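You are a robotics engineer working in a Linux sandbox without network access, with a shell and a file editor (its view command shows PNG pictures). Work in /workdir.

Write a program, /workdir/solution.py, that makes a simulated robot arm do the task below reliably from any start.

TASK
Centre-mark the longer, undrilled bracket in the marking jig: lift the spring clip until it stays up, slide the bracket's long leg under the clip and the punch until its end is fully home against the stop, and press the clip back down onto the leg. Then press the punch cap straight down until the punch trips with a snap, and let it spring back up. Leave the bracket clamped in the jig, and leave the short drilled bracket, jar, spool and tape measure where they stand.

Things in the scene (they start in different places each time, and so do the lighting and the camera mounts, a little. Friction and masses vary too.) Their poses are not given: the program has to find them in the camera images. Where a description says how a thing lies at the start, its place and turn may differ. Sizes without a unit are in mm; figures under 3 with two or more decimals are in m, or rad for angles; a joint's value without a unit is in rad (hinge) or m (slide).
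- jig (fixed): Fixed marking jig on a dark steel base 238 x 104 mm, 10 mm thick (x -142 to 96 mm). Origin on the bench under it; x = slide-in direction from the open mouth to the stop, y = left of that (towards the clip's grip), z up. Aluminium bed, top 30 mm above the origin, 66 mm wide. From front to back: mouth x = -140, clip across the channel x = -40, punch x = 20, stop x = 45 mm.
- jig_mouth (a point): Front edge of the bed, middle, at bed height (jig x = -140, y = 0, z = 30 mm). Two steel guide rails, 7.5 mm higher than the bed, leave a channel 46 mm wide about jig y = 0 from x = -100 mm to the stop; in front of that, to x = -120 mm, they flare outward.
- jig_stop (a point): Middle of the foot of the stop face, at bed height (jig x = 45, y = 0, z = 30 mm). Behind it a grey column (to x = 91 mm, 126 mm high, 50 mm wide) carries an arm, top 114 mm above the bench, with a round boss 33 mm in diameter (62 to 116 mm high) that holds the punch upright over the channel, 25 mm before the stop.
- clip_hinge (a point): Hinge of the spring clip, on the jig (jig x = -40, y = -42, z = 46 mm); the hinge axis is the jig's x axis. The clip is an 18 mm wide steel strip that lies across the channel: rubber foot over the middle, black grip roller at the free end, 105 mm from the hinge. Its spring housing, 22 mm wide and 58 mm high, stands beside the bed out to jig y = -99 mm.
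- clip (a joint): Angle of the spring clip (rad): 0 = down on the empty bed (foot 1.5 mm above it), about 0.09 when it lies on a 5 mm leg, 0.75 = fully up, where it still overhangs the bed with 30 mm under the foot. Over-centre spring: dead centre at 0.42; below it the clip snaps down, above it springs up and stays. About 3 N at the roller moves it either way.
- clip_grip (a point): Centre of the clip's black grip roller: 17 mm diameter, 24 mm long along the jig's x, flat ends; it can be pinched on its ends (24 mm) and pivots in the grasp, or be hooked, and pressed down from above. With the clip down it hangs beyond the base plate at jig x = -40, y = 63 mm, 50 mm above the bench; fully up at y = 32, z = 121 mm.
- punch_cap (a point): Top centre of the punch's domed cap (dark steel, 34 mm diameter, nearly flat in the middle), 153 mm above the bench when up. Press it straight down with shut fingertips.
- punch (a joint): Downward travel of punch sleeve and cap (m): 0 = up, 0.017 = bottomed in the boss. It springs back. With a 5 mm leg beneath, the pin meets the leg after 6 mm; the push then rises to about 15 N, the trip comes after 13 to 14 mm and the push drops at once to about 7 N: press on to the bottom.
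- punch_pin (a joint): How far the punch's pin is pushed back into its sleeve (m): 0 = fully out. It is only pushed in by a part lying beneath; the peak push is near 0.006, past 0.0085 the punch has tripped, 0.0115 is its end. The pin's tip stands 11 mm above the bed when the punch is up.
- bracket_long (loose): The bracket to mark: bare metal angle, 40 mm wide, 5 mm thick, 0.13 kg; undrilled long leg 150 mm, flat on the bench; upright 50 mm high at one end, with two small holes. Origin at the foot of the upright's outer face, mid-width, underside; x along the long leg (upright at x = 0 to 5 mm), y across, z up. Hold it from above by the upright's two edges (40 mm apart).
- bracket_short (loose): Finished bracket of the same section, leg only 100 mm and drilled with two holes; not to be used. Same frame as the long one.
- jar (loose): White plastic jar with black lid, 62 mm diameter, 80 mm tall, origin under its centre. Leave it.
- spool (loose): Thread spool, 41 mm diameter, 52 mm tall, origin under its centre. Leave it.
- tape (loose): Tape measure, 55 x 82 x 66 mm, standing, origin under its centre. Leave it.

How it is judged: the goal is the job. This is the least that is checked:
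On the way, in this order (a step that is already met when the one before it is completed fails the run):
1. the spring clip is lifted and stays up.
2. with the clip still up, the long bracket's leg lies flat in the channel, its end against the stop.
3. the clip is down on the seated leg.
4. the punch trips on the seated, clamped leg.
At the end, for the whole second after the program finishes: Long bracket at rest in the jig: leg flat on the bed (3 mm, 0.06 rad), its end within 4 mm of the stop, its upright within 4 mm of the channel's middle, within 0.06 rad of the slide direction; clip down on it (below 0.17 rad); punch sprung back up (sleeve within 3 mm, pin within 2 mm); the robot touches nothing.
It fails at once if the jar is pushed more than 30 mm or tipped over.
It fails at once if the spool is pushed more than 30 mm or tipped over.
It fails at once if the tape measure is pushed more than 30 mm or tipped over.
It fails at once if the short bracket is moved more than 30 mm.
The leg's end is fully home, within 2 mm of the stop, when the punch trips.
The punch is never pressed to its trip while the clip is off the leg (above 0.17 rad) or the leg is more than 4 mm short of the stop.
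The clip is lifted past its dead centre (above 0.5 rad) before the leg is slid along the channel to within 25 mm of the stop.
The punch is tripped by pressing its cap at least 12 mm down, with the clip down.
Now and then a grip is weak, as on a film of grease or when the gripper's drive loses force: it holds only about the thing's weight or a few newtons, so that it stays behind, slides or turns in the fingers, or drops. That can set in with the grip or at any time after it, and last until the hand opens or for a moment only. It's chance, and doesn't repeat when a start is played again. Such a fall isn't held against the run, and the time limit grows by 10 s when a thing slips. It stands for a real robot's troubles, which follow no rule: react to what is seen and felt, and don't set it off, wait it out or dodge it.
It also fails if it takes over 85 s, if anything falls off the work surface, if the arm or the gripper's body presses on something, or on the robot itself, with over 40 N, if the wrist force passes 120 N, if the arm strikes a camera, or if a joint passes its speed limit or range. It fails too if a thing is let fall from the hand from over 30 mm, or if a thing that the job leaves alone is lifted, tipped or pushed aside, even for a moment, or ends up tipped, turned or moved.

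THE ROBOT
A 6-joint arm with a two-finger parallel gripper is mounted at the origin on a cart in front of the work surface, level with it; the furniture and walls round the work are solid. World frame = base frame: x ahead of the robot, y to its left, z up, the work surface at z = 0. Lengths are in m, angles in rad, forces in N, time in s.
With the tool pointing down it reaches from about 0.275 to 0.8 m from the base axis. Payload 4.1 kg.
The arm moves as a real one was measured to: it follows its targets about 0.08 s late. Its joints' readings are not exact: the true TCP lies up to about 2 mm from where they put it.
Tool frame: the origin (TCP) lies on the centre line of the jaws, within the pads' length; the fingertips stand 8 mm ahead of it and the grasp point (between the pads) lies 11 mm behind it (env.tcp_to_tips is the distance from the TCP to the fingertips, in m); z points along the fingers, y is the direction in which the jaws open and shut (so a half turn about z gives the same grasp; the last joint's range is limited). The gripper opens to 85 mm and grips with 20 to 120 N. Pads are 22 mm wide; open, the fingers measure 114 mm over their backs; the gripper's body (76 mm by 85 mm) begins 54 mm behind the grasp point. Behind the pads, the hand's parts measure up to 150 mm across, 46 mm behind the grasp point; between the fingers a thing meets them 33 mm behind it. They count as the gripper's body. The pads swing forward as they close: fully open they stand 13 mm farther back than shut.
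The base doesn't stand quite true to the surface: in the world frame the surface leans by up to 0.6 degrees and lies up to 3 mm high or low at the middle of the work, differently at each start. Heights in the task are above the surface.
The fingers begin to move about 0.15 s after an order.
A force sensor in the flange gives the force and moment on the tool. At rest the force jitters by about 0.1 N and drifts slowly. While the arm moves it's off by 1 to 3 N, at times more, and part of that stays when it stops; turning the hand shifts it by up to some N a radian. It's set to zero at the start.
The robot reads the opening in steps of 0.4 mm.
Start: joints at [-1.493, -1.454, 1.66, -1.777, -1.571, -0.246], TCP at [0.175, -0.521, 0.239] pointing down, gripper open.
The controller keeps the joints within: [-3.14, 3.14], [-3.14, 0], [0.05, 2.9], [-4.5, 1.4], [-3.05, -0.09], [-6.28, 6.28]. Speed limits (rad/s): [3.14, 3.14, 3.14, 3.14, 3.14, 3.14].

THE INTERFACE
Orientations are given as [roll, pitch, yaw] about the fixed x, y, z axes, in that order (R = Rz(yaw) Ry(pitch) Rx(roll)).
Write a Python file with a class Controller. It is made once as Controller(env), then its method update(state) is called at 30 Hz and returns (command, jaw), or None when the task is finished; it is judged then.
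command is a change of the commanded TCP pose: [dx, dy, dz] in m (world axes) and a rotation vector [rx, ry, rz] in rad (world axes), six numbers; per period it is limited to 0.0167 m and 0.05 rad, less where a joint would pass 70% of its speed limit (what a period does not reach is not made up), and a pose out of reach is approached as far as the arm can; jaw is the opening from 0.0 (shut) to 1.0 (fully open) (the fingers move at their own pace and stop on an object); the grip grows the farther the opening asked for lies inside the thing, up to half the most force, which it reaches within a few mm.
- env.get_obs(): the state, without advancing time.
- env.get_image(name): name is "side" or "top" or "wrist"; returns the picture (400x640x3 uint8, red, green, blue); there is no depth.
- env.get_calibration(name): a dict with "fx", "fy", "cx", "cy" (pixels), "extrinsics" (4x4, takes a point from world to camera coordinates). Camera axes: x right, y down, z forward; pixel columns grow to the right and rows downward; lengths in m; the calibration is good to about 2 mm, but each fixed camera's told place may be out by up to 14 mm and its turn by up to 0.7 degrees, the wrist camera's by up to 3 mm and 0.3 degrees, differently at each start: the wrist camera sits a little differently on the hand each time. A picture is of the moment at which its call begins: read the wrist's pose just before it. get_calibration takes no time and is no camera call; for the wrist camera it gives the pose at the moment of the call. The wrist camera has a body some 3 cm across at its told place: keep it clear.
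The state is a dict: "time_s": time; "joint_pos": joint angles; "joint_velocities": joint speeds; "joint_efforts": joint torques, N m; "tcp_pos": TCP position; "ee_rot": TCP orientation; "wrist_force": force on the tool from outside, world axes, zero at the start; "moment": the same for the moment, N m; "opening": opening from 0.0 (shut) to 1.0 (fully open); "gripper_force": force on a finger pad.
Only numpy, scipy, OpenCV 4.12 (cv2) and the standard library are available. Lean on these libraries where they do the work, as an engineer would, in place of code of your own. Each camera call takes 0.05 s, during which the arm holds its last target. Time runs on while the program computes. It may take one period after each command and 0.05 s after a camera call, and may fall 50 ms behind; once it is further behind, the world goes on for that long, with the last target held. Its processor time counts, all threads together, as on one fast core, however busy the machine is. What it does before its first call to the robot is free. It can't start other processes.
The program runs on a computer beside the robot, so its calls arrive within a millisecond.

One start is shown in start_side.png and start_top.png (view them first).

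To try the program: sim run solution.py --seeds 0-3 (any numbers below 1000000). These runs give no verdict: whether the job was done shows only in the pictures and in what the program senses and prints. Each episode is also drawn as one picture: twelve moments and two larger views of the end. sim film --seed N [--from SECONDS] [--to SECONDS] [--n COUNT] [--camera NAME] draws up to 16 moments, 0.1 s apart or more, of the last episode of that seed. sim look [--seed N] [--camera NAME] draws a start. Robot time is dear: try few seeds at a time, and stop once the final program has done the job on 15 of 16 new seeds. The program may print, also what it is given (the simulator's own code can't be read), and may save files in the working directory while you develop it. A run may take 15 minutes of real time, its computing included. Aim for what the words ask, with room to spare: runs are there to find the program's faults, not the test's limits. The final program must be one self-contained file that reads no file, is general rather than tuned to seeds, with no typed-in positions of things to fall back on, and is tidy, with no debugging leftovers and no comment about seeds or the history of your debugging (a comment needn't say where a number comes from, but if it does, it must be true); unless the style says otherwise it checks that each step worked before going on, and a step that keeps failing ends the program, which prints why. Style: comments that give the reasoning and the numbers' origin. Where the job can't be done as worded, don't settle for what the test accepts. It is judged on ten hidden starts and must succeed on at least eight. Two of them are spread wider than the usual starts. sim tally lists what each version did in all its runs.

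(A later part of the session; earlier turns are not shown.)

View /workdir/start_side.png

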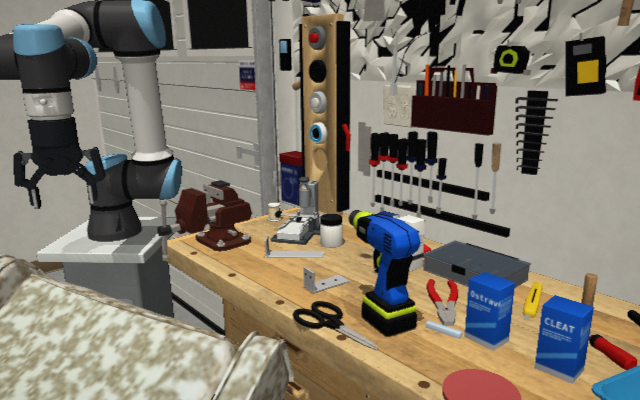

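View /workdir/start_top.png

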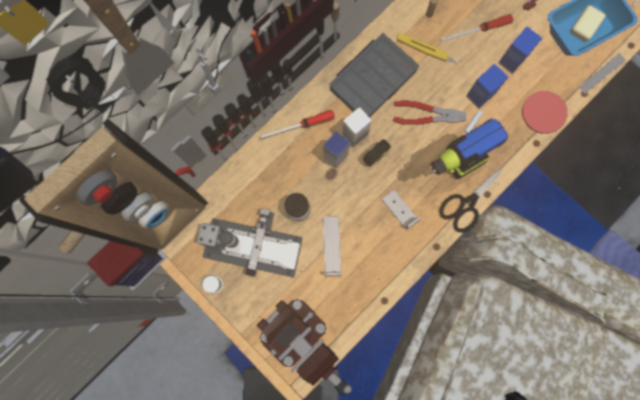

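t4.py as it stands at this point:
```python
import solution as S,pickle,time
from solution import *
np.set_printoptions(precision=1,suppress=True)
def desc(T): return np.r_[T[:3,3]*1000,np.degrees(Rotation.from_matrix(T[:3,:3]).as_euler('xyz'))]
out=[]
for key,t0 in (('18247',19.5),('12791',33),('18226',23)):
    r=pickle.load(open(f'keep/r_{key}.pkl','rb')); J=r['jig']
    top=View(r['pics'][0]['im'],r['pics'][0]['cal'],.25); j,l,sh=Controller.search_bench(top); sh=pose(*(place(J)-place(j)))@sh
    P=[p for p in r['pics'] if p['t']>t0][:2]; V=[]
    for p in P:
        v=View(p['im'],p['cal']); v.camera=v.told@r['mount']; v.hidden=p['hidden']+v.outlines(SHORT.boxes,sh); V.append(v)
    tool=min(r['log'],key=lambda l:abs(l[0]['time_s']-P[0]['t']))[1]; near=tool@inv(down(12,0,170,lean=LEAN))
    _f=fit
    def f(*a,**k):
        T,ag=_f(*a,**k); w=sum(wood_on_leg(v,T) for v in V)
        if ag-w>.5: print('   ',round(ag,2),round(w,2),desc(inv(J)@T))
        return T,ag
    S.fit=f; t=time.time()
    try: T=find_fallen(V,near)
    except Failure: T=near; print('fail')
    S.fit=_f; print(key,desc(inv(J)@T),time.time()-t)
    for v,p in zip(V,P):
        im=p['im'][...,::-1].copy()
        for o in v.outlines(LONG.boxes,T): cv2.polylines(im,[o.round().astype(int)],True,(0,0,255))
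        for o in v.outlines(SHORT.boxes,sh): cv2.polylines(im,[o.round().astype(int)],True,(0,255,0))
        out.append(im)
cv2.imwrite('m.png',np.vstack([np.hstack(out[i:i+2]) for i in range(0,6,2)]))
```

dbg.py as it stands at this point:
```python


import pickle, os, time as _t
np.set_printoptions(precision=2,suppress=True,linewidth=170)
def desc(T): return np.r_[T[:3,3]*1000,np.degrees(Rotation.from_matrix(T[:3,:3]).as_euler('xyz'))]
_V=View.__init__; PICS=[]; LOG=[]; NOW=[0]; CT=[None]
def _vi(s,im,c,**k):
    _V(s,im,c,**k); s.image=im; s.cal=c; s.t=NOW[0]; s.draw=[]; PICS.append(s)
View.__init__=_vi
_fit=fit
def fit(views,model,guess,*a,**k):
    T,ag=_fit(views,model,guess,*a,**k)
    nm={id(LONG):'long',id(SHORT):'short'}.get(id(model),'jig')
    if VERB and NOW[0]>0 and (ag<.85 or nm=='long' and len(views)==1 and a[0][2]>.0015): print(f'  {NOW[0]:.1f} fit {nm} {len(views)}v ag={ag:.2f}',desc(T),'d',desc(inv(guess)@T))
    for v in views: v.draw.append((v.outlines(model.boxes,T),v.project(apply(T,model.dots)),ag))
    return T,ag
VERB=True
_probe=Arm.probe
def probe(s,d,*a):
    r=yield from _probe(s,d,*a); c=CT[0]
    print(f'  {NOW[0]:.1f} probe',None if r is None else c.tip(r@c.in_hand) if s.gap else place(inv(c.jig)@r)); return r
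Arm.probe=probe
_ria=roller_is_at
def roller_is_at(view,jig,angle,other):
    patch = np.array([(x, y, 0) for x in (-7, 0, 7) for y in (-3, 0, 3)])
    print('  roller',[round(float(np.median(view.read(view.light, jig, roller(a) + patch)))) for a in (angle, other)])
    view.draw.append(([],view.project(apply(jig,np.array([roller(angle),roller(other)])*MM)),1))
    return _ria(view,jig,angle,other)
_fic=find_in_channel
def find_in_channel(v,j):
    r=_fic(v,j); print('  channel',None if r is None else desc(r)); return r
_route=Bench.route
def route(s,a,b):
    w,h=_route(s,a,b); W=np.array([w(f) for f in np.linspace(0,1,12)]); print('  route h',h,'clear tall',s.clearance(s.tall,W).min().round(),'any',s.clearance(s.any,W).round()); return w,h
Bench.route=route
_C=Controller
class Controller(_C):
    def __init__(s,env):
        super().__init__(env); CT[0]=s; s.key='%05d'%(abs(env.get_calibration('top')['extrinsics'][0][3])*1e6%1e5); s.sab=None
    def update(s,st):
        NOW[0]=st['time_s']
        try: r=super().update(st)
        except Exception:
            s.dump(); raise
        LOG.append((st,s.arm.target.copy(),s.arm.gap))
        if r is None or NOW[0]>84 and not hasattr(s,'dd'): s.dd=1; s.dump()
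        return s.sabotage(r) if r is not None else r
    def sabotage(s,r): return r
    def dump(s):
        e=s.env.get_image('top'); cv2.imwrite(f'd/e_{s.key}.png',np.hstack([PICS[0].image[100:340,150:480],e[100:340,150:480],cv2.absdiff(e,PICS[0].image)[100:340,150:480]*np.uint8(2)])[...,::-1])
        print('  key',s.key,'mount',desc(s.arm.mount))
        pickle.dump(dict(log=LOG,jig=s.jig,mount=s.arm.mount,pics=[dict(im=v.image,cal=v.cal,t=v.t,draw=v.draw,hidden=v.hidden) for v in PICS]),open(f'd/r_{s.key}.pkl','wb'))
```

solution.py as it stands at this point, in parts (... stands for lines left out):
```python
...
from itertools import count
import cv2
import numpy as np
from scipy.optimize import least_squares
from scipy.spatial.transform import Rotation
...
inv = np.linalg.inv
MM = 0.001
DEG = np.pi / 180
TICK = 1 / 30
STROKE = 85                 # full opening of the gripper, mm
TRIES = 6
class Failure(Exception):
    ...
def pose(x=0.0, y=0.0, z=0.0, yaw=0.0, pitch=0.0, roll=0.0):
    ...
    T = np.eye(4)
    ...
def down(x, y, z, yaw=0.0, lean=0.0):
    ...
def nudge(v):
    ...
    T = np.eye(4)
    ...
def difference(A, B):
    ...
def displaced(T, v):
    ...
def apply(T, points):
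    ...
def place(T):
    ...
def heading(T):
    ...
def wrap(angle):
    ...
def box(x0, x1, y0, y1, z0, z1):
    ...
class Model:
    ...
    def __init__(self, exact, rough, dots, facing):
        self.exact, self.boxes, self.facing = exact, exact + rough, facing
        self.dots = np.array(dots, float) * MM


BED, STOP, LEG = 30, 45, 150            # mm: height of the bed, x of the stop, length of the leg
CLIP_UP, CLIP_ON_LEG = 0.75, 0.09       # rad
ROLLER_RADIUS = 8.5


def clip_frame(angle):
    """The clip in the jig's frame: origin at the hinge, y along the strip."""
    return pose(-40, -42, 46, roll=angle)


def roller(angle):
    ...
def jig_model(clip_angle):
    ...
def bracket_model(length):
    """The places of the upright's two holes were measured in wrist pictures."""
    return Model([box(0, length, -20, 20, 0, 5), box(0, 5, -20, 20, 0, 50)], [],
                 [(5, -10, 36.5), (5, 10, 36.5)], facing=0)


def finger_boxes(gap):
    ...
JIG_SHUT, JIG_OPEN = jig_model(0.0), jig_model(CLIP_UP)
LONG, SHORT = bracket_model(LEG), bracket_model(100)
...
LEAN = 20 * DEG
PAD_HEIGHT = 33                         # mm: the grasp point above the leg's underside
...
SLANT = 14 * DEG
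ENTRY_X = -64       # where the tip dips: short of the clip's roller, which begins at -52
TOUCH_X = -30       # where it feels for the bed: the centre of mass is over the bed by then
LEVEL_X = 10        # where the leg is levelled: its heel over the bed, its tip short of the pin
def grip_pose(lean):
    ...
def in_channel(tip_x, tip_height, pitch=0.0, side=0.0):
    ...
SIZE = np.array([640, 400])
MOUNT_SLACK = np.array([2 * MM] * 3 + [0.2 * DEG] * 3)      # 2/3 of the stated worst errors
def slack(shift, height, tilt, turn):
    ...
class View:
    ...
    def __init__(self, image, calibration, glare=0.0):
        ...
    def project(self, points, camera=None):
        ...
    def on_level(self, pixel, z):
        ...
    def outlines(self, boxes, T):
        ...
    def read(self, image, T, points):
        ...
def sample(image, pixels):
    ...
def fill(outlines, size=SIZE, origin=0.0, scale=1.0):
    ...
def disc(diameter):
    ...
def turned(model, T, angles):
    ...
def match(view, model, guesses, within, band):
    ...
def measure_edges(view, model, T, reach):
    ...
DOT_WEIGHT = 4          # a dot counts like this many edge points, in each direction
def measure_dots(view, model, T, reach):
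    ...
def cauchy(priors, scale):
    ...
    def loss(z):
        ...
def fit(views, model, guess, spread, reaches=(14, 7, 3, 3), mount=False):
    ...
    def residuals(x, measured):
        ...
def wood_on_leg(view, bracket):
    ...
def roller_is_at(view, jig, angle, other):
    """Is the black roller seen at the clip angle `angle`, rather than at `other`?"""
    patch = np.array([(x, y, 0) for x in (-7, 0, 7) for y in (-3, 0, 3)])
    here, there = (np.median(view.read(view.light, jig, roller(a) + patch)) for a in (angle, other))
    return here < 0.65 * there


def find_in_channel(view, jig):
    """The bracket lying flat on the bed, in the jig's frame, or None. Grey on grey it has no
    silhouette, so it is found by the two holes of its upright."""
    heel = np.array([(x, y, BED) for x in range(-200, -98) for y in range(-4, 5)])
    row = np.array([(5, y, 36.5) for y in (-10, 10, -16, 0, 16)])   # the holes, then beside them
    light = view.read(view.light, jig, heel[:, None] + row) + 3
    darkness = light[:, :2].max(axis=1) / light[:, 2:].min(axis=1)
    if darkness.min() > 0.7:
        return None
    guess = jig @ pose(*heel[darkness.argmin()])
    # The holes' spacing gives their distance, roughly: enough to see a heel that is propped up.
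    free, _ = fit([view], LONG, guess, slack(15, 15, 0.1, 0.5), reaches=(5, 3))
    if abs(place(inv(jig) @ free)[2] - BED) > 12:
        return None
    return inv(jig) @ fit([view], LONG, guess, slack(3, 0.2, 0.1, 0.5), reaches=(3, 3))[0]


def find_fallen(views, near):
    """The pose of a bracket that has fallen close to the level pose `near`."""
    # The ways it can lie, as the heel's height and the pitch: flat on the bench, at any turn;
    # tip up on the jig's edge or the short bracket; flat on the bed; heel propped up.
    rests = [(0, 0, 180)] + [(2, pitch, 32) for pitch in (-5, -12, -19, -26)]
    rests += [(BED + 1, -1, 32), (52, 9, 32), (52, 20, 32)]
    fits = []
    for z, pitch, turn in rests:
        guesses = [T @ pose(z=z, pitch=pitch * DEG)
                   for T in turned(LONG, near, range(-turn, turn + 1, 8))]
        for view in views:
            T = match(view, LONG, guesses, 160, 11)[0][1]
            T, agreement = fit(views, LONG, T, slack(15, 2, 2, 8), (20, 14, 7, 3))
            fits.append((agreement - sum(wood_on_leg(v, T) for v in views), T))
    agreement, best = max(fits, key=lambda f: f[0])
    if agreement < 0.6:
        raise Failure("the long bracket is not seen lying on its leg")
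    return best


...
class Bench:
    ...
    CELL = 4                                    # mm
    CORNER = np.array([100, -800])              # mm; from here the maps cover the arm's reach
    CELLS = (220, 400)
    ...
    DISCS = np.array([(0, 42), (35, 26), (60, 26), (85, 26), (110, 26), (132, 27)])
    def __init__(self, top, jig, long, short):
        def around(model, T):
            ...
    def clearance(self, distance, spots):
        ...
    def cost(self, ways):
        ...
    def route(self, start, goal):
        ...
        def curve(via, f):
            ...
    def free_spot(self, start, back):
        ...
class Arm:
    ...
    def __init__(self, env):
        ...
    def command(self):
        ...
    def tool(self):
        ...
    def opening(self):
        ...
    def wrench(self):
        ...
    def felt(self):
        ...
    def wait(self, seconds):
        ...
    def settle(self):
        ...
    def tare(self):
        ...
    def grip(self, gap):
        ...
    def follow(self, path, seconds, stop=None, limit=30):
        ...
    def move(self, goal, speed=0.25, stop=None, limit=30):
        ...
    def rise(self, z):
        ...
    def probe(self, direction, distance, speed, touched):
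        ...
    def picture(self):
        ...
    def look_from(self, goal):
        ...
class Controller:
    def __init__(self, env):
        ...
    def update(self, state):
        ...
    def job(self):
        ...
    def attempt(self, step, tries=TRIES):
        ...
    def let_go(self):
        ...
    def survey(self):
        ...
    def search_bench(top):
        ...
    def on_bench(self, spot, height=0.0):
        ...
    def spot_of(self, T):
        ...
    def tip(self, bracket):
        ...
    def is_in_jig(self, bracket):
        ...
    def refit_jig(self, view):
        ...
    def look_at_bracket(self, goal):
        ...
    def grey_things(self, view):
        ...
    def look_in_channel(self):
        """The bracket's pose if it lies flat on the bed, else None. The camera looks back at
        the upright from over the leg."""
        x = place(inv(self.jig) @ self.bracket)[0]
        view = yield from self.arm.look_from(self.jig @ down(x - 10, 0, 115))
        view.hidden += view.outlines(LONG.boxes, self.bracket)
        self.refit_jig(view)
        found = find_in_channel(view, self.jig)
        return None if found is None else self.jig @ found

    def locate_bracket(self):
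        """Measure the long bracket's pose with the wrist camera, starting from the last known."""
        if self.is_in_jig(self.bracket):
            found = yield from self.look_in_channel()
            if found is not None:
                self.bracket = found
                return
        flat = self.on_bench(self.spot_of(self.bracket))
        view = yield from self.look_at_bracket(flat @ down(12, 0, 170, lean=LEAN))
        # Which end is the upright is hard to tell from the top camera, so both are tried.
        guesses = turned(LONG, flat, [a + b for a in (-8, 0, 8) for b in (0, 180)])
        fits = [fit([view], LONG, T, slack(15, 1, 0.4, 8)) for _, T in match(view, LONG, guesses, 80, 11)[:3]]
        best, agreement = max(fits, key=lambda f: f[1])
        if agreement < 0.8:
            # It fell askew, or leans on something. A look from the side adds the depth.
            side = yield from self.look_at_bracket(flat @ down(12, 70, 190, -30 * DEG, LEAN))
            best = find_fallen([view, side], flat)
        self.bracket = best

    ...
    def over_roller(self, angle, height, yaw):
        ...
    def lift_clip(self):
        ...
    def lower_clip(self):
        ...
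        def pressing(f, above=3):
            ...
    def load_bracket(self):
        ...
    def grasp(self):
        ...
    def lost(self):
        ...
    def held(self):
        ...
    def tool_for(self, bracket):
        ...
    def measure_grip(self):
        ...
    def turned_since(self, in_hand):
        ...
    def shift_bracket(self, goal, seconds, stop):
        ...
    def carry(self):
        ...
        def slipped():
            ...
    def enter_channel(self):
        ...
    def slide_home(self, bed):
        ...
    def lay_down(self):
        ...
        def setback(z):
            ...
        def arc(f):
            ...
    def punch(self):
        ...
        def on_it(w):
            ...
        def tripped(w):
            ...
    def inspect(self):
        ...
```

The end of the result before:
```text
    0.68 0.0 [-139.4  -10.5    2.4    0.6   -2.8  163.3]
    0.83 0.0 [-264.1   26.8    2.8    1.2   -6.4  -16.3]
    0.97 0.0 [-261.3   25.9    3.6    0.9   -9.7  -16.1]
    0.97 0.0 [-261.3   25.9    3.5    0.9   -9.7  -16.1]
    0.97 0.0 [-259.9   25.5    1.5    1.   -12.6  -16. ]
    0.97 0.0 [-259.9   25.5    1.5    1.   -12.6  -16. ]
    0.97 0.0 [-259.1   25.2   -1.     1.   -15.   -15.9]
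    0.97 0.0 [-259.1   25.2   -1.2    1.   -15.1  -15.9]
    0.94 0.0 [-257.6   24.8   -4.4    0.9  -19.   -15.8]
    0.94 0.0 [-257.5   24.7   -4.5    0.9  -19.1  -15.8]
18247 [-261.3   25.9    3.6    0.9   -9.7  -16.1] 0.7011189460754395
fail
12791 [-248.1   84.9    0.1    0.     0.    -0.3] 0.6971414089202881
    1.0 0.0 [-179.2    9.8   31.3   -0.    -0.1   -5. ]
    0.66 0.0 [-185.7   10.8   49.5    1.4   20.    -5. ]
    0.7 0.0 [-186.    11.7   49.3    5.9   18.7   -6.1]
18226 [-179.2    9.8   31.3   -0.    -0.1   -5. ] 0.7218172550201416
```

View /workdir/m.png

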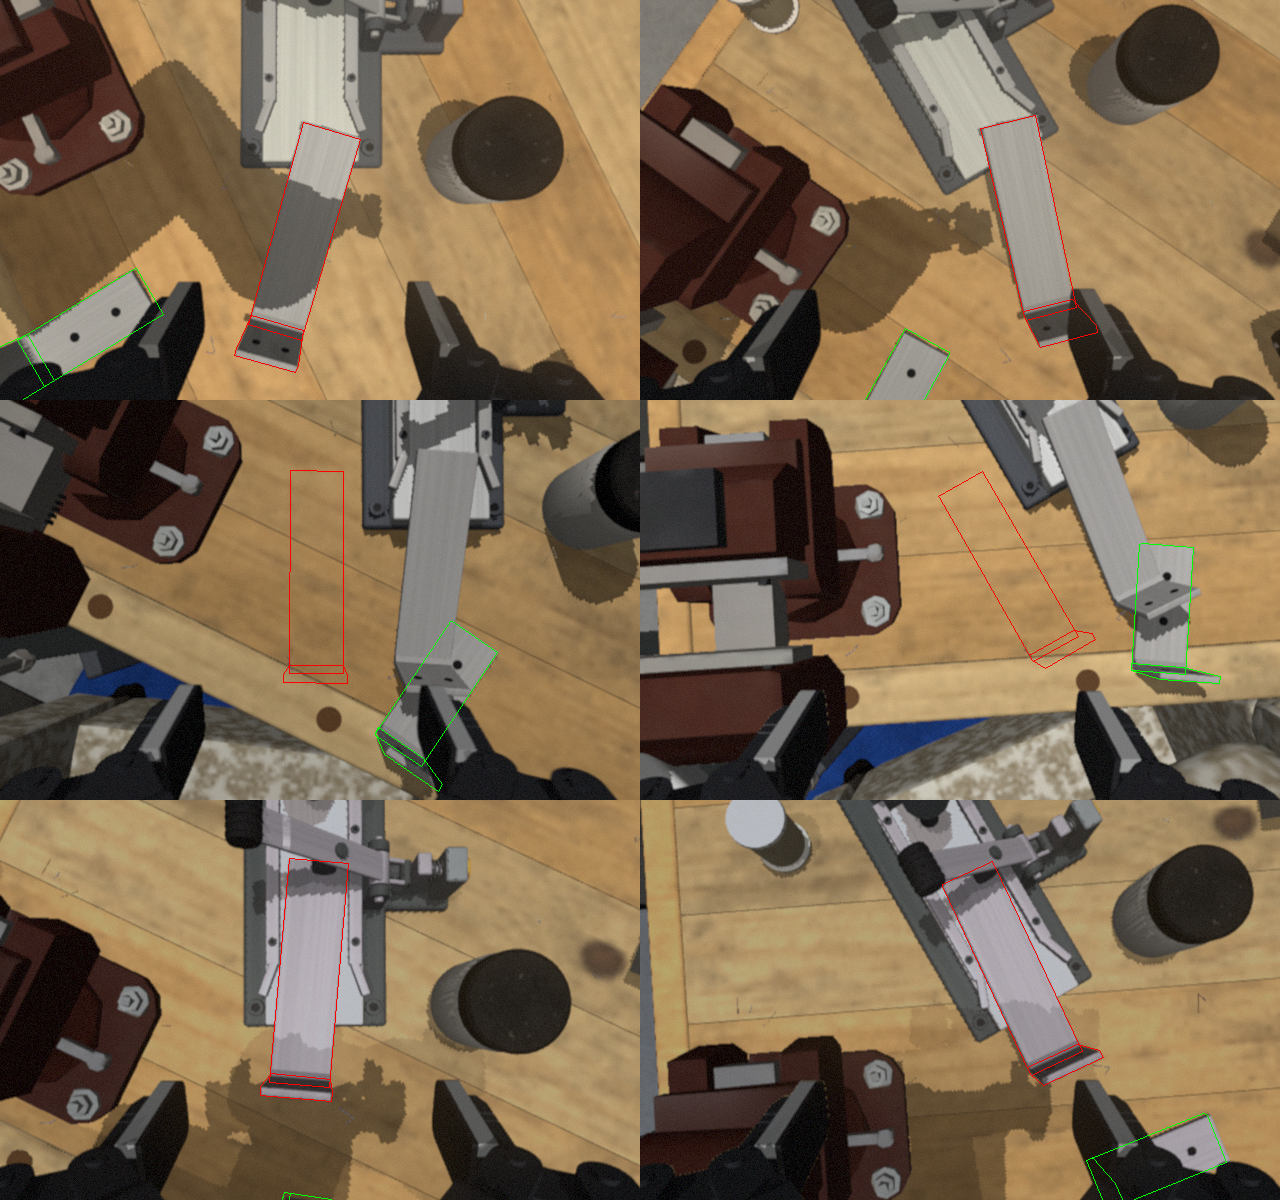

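```bash
cd /workdir; python3 - <<'E'
s=open('solution.py').read()
def rep(a,b):
    global s
    assert s.count(a)==1,(s.count(a),a); s=s.replace(a,b)
a=s.index("def find_in_channel("); b=s.index("    # The holes' spacing gives")
s=s[:a]+'''def slide_onto_holes(view, bracket, along, across):
    """Shift a bracket's pose in its own plane, by the given ranges of mm, to where the upright's
    two holes are darkest against the metal beside them. None if no such pair shows."""
    shifts = np.array([(x, y, 0) for x in along for y in across])
    row = np.array([(5, y, HOLE_HEIGHT) for y in (-10, 10, -16, 0, 16)])
    light = view.read(view.light, bracket, shifts[:, None] + row) + 3
    darkness = light[:, :2].max(axis=1) / light[:, 2:].min(axis=1)
    return bracket @ pose(*shifts[darkness.argmin()]) if darkness.min() < 0.7 else None


def find_in_channel(view, jig):
    """The pose of the bracket lying flat on the bed, or None. Grey on grey it has no silhouette,
    so it is found by its holes."""
    guess = slide_onto_holes(view, jig @ in_channel(STOP, 0), range(-100, 6), range(-5, 6))
    if guess is None:
        return None
'''+s[b:]
rep("    return inv(jig) @ fit([view], LONG, guess,","    return fit([view], LONG, guess,")
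rep('''        found = find_in_channel(view, self.jig)
        return None if found is None else self.jig @ found
''','''        return find_in_channel(view, self.jig)
''')
rep('''    """The places of the upright's two holes were measured in wrist pictures."""
''','')
rep("[(5, -10, 36.5), (5, 10, 36.5)]","[(5, -10, HOLE_HEIGHT), (5, 10, HOLE_HEIGHT)]")
rep('''ROLLER_RADIUS = 8.5
''','''ROLLER_RADIUS = 8.5
HOLE_HEIGHT = 36.5                      # the upright's holes, 20 apart: measured in wrist pictures
''')
rep('''            T, agreement = fit(views, LONG, T, slack(15, 2, 2, 8), (20, 14, 7, 3))
''','''            T, _ = fit(views, LONG, T, slack(15, 2, 2, 8), (20, 10))
            # With both its ends over grey things, only the holes place it along its length.
            slid = slide_onto_holes(view, T, range(-60, 61), range(-3, 4))
            T, agreement = fit(views, LONG, T if slid is None else slid, slack(5, 3, 4, 3), (7, 3, 3))
''')
rep("flat @ down(12, 0, 170, lean=LEAN)","flat @ down(-5, 0, 170, lean=LEAN)")
rep("flat @ down(12, 70, 190, -30 * DEG, LEAN)","flat @ down(-25, 55, 190, -30 * DEG, LEAN)")
open('solution.py','w').write(s)
s=open('dbg.py').read().replace("else desc(r)); return r\n_route","else desc(inv(j)@r)); return r\n_route").replace("if VERB and NOW[0]>0 and (ag<.85 or nm=='long' and len(views)==1 and a[0][2]>.0015)","if NOW[0]>0 and (nm=='jig' and ag<.85 or nm=='long' and len(views)==1 and .0025<a[0][2]<.004 and ag<.95)")
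s=s.replace("_route=Bench","_ff=find_fallen\ndef find_fallen(v,n):\n    r=_ff(v,n); print('  fallen',desc(inv(CT[0].jig)@r)); return r\n_route=Bench")
open('dbg.py','w').write(s)
E
python3 t4.py
```

View /workdir/m.png

```text
    0.71 0.03 [-137.4  -10.7    7.     0.8   -3.3  163.6]
    0.72 0.03 [-137.2  -10.8    9.5    1.4   -2.4  163.4]
    0.98 0.0 [-261.8   26.1    3.1    1.2   -9.5  -16.2]
    0.97 0.0 [-259.9   25.5    0.8    1.1  -13.   -16. ]
    1.0 0.0 [-261.    25.9    3.3    1.2  -10.4  -16.1]
    0.96 0.0 [-259.8   25.5    0.8    1.1  -13.1  -16. ]
    1.0 0.0 [-261.    25.9    3.2    1.2  -10.4  -16.1]
    0.96 0.0 [-259.8   25.5    0.7    1.1  -13.1  -16. ]
    1.0 0.0 [-260.    25.6    1.3    1.2  -12.7  -16. ]
    0.96 0.0 [-259.7   25.5   -0.3    1.1  -13.9  -16. ]
    1.0 0.0 [-260.    25.6    1.4    1.2  -12.6  -16. ]
    0.96 0.0 [-259.7   25.5   -0.3    1.1  -13.9  -16. ]
    1.0 0.0 [-259.1   25.3   -1.     1.2  -15.   -16. ]
    0.97 0.0 [-259.5   25.4   -1.5    1.1  -14.7  -16. ]
    1.0 0.0 [-259.1   25.3   -1.2    1.2  -15.1  -15.9]
    0.97 0.0 [-259.5   25.4   -1.6    1.1  -14.8  -16. ]
    1.0 0.0 [-258.1   24.9   -4.5    1.1  -18.   -15.8]
    0.97 0.0 [-259.3   25.3   -3.1    1.1  -15.8  -16. ]
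    1.0 0.0 [-258.1   24.9   -4.5    1.1  -18.1  -15.8]
    0.97 0.0 [-259.3   25.3   -3.1    1.1  -15.8  -16. ]
    0.74 0.21 [-262.1   26.8   17.     2.    -2.7  -16.4]
    0.72 0.21 [-262.2   26.9   17.1    2.    -2.5  -16.4]
18247 [-259.3   25.3   -3.1    1.1  -15.8  -16. ] 0.8297584056854248
    0.6 0.06 [-145.1   -3.8   11.     2.9   -1.7  171.9]
    0.98 0.0 [-244.3    9.1    7.7    0.6  -11.3   -4.8]
    0.98 0.0 [-244.2    9.2    7.7    0.7  -11.5   -4.8]
    0.98 0.0 [-244.     8.9    7.     0.5  -12.    -4.6]
    0.98 0.0 [-244.     8.8    6.9    0.4  -12.1   -4.5]
    0.99 0.0 [-243.5    8.5    6.     0.5  -13.1   -4.2]
    1.0 0.0 [-243.4    8.4    5.6    0.5  -13.4   -4.1]
    1.0 0.0 [-243.     8.1    4.8    0.5  -14.3   -3.9]
    0.75 0.24 [-284.2   10.2   -6.7   -0.9  -17.1   -2.6]
    1.0 0.0 [-242.9    8.1    4.8    0.6  -14.6   -3.8]
    0.67 0.0 [-259.6   16.5   23.     2.1    1.5   -9. ]
    0.73 0.0 [-250.6   15.4   22.9    2.     0.9   -9. ]
12791 [-243.4    8.4    5.6    0.5  -13.4   -4.1] 0.8772733211517334
    0.6 0.0 [-179.4    8.4    9.3   -1.1   -5.1   -4.3]
    0.53 0.0 [-176.     8.4   14.    -1.9   -8.    -4.3]
    0.65 0.0 [-175.     8.4   12.5   -1.1   -9.6   -4.9]
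    0.51 0.0 [-172.9    8.5   16.3   -1.5  -11.2   -4.4]
    0.67 0.0 [-170.     8.1   12.6   -1.2  -15.7   -4.8]
    0.5 0.0 [-168.5    8.1   16.1   -1.7  -16.8   -4.4]
    0.55 0.0 [-157.8    6.5   14.4   -7.5  -31.     5.9]
    0.53 0.0 [-155.9    6.    17.3   -9.4  -33.8    5.4]
    1.0 0.0 [-179.5    9.8   31.3   -0.1    0.2   -5.1]
    0.97 0.0 [-180.2    9.8   31.9   -0.5    1.1   -5. ]
    0.79 0.0 [-186.7   10.3   46.1    0.8   15.4   -4.2]
    0.8 0.0 [-187.    10.6   42.9    1.1   14.4   -4.9]
    0.52 0.0 [-186.8   14.9   48.3    5.    21.7  -11.9]
18226 [-180.2    9.8   31.9   -0.5    1.1   -5. ] 0.8189795017242432
```

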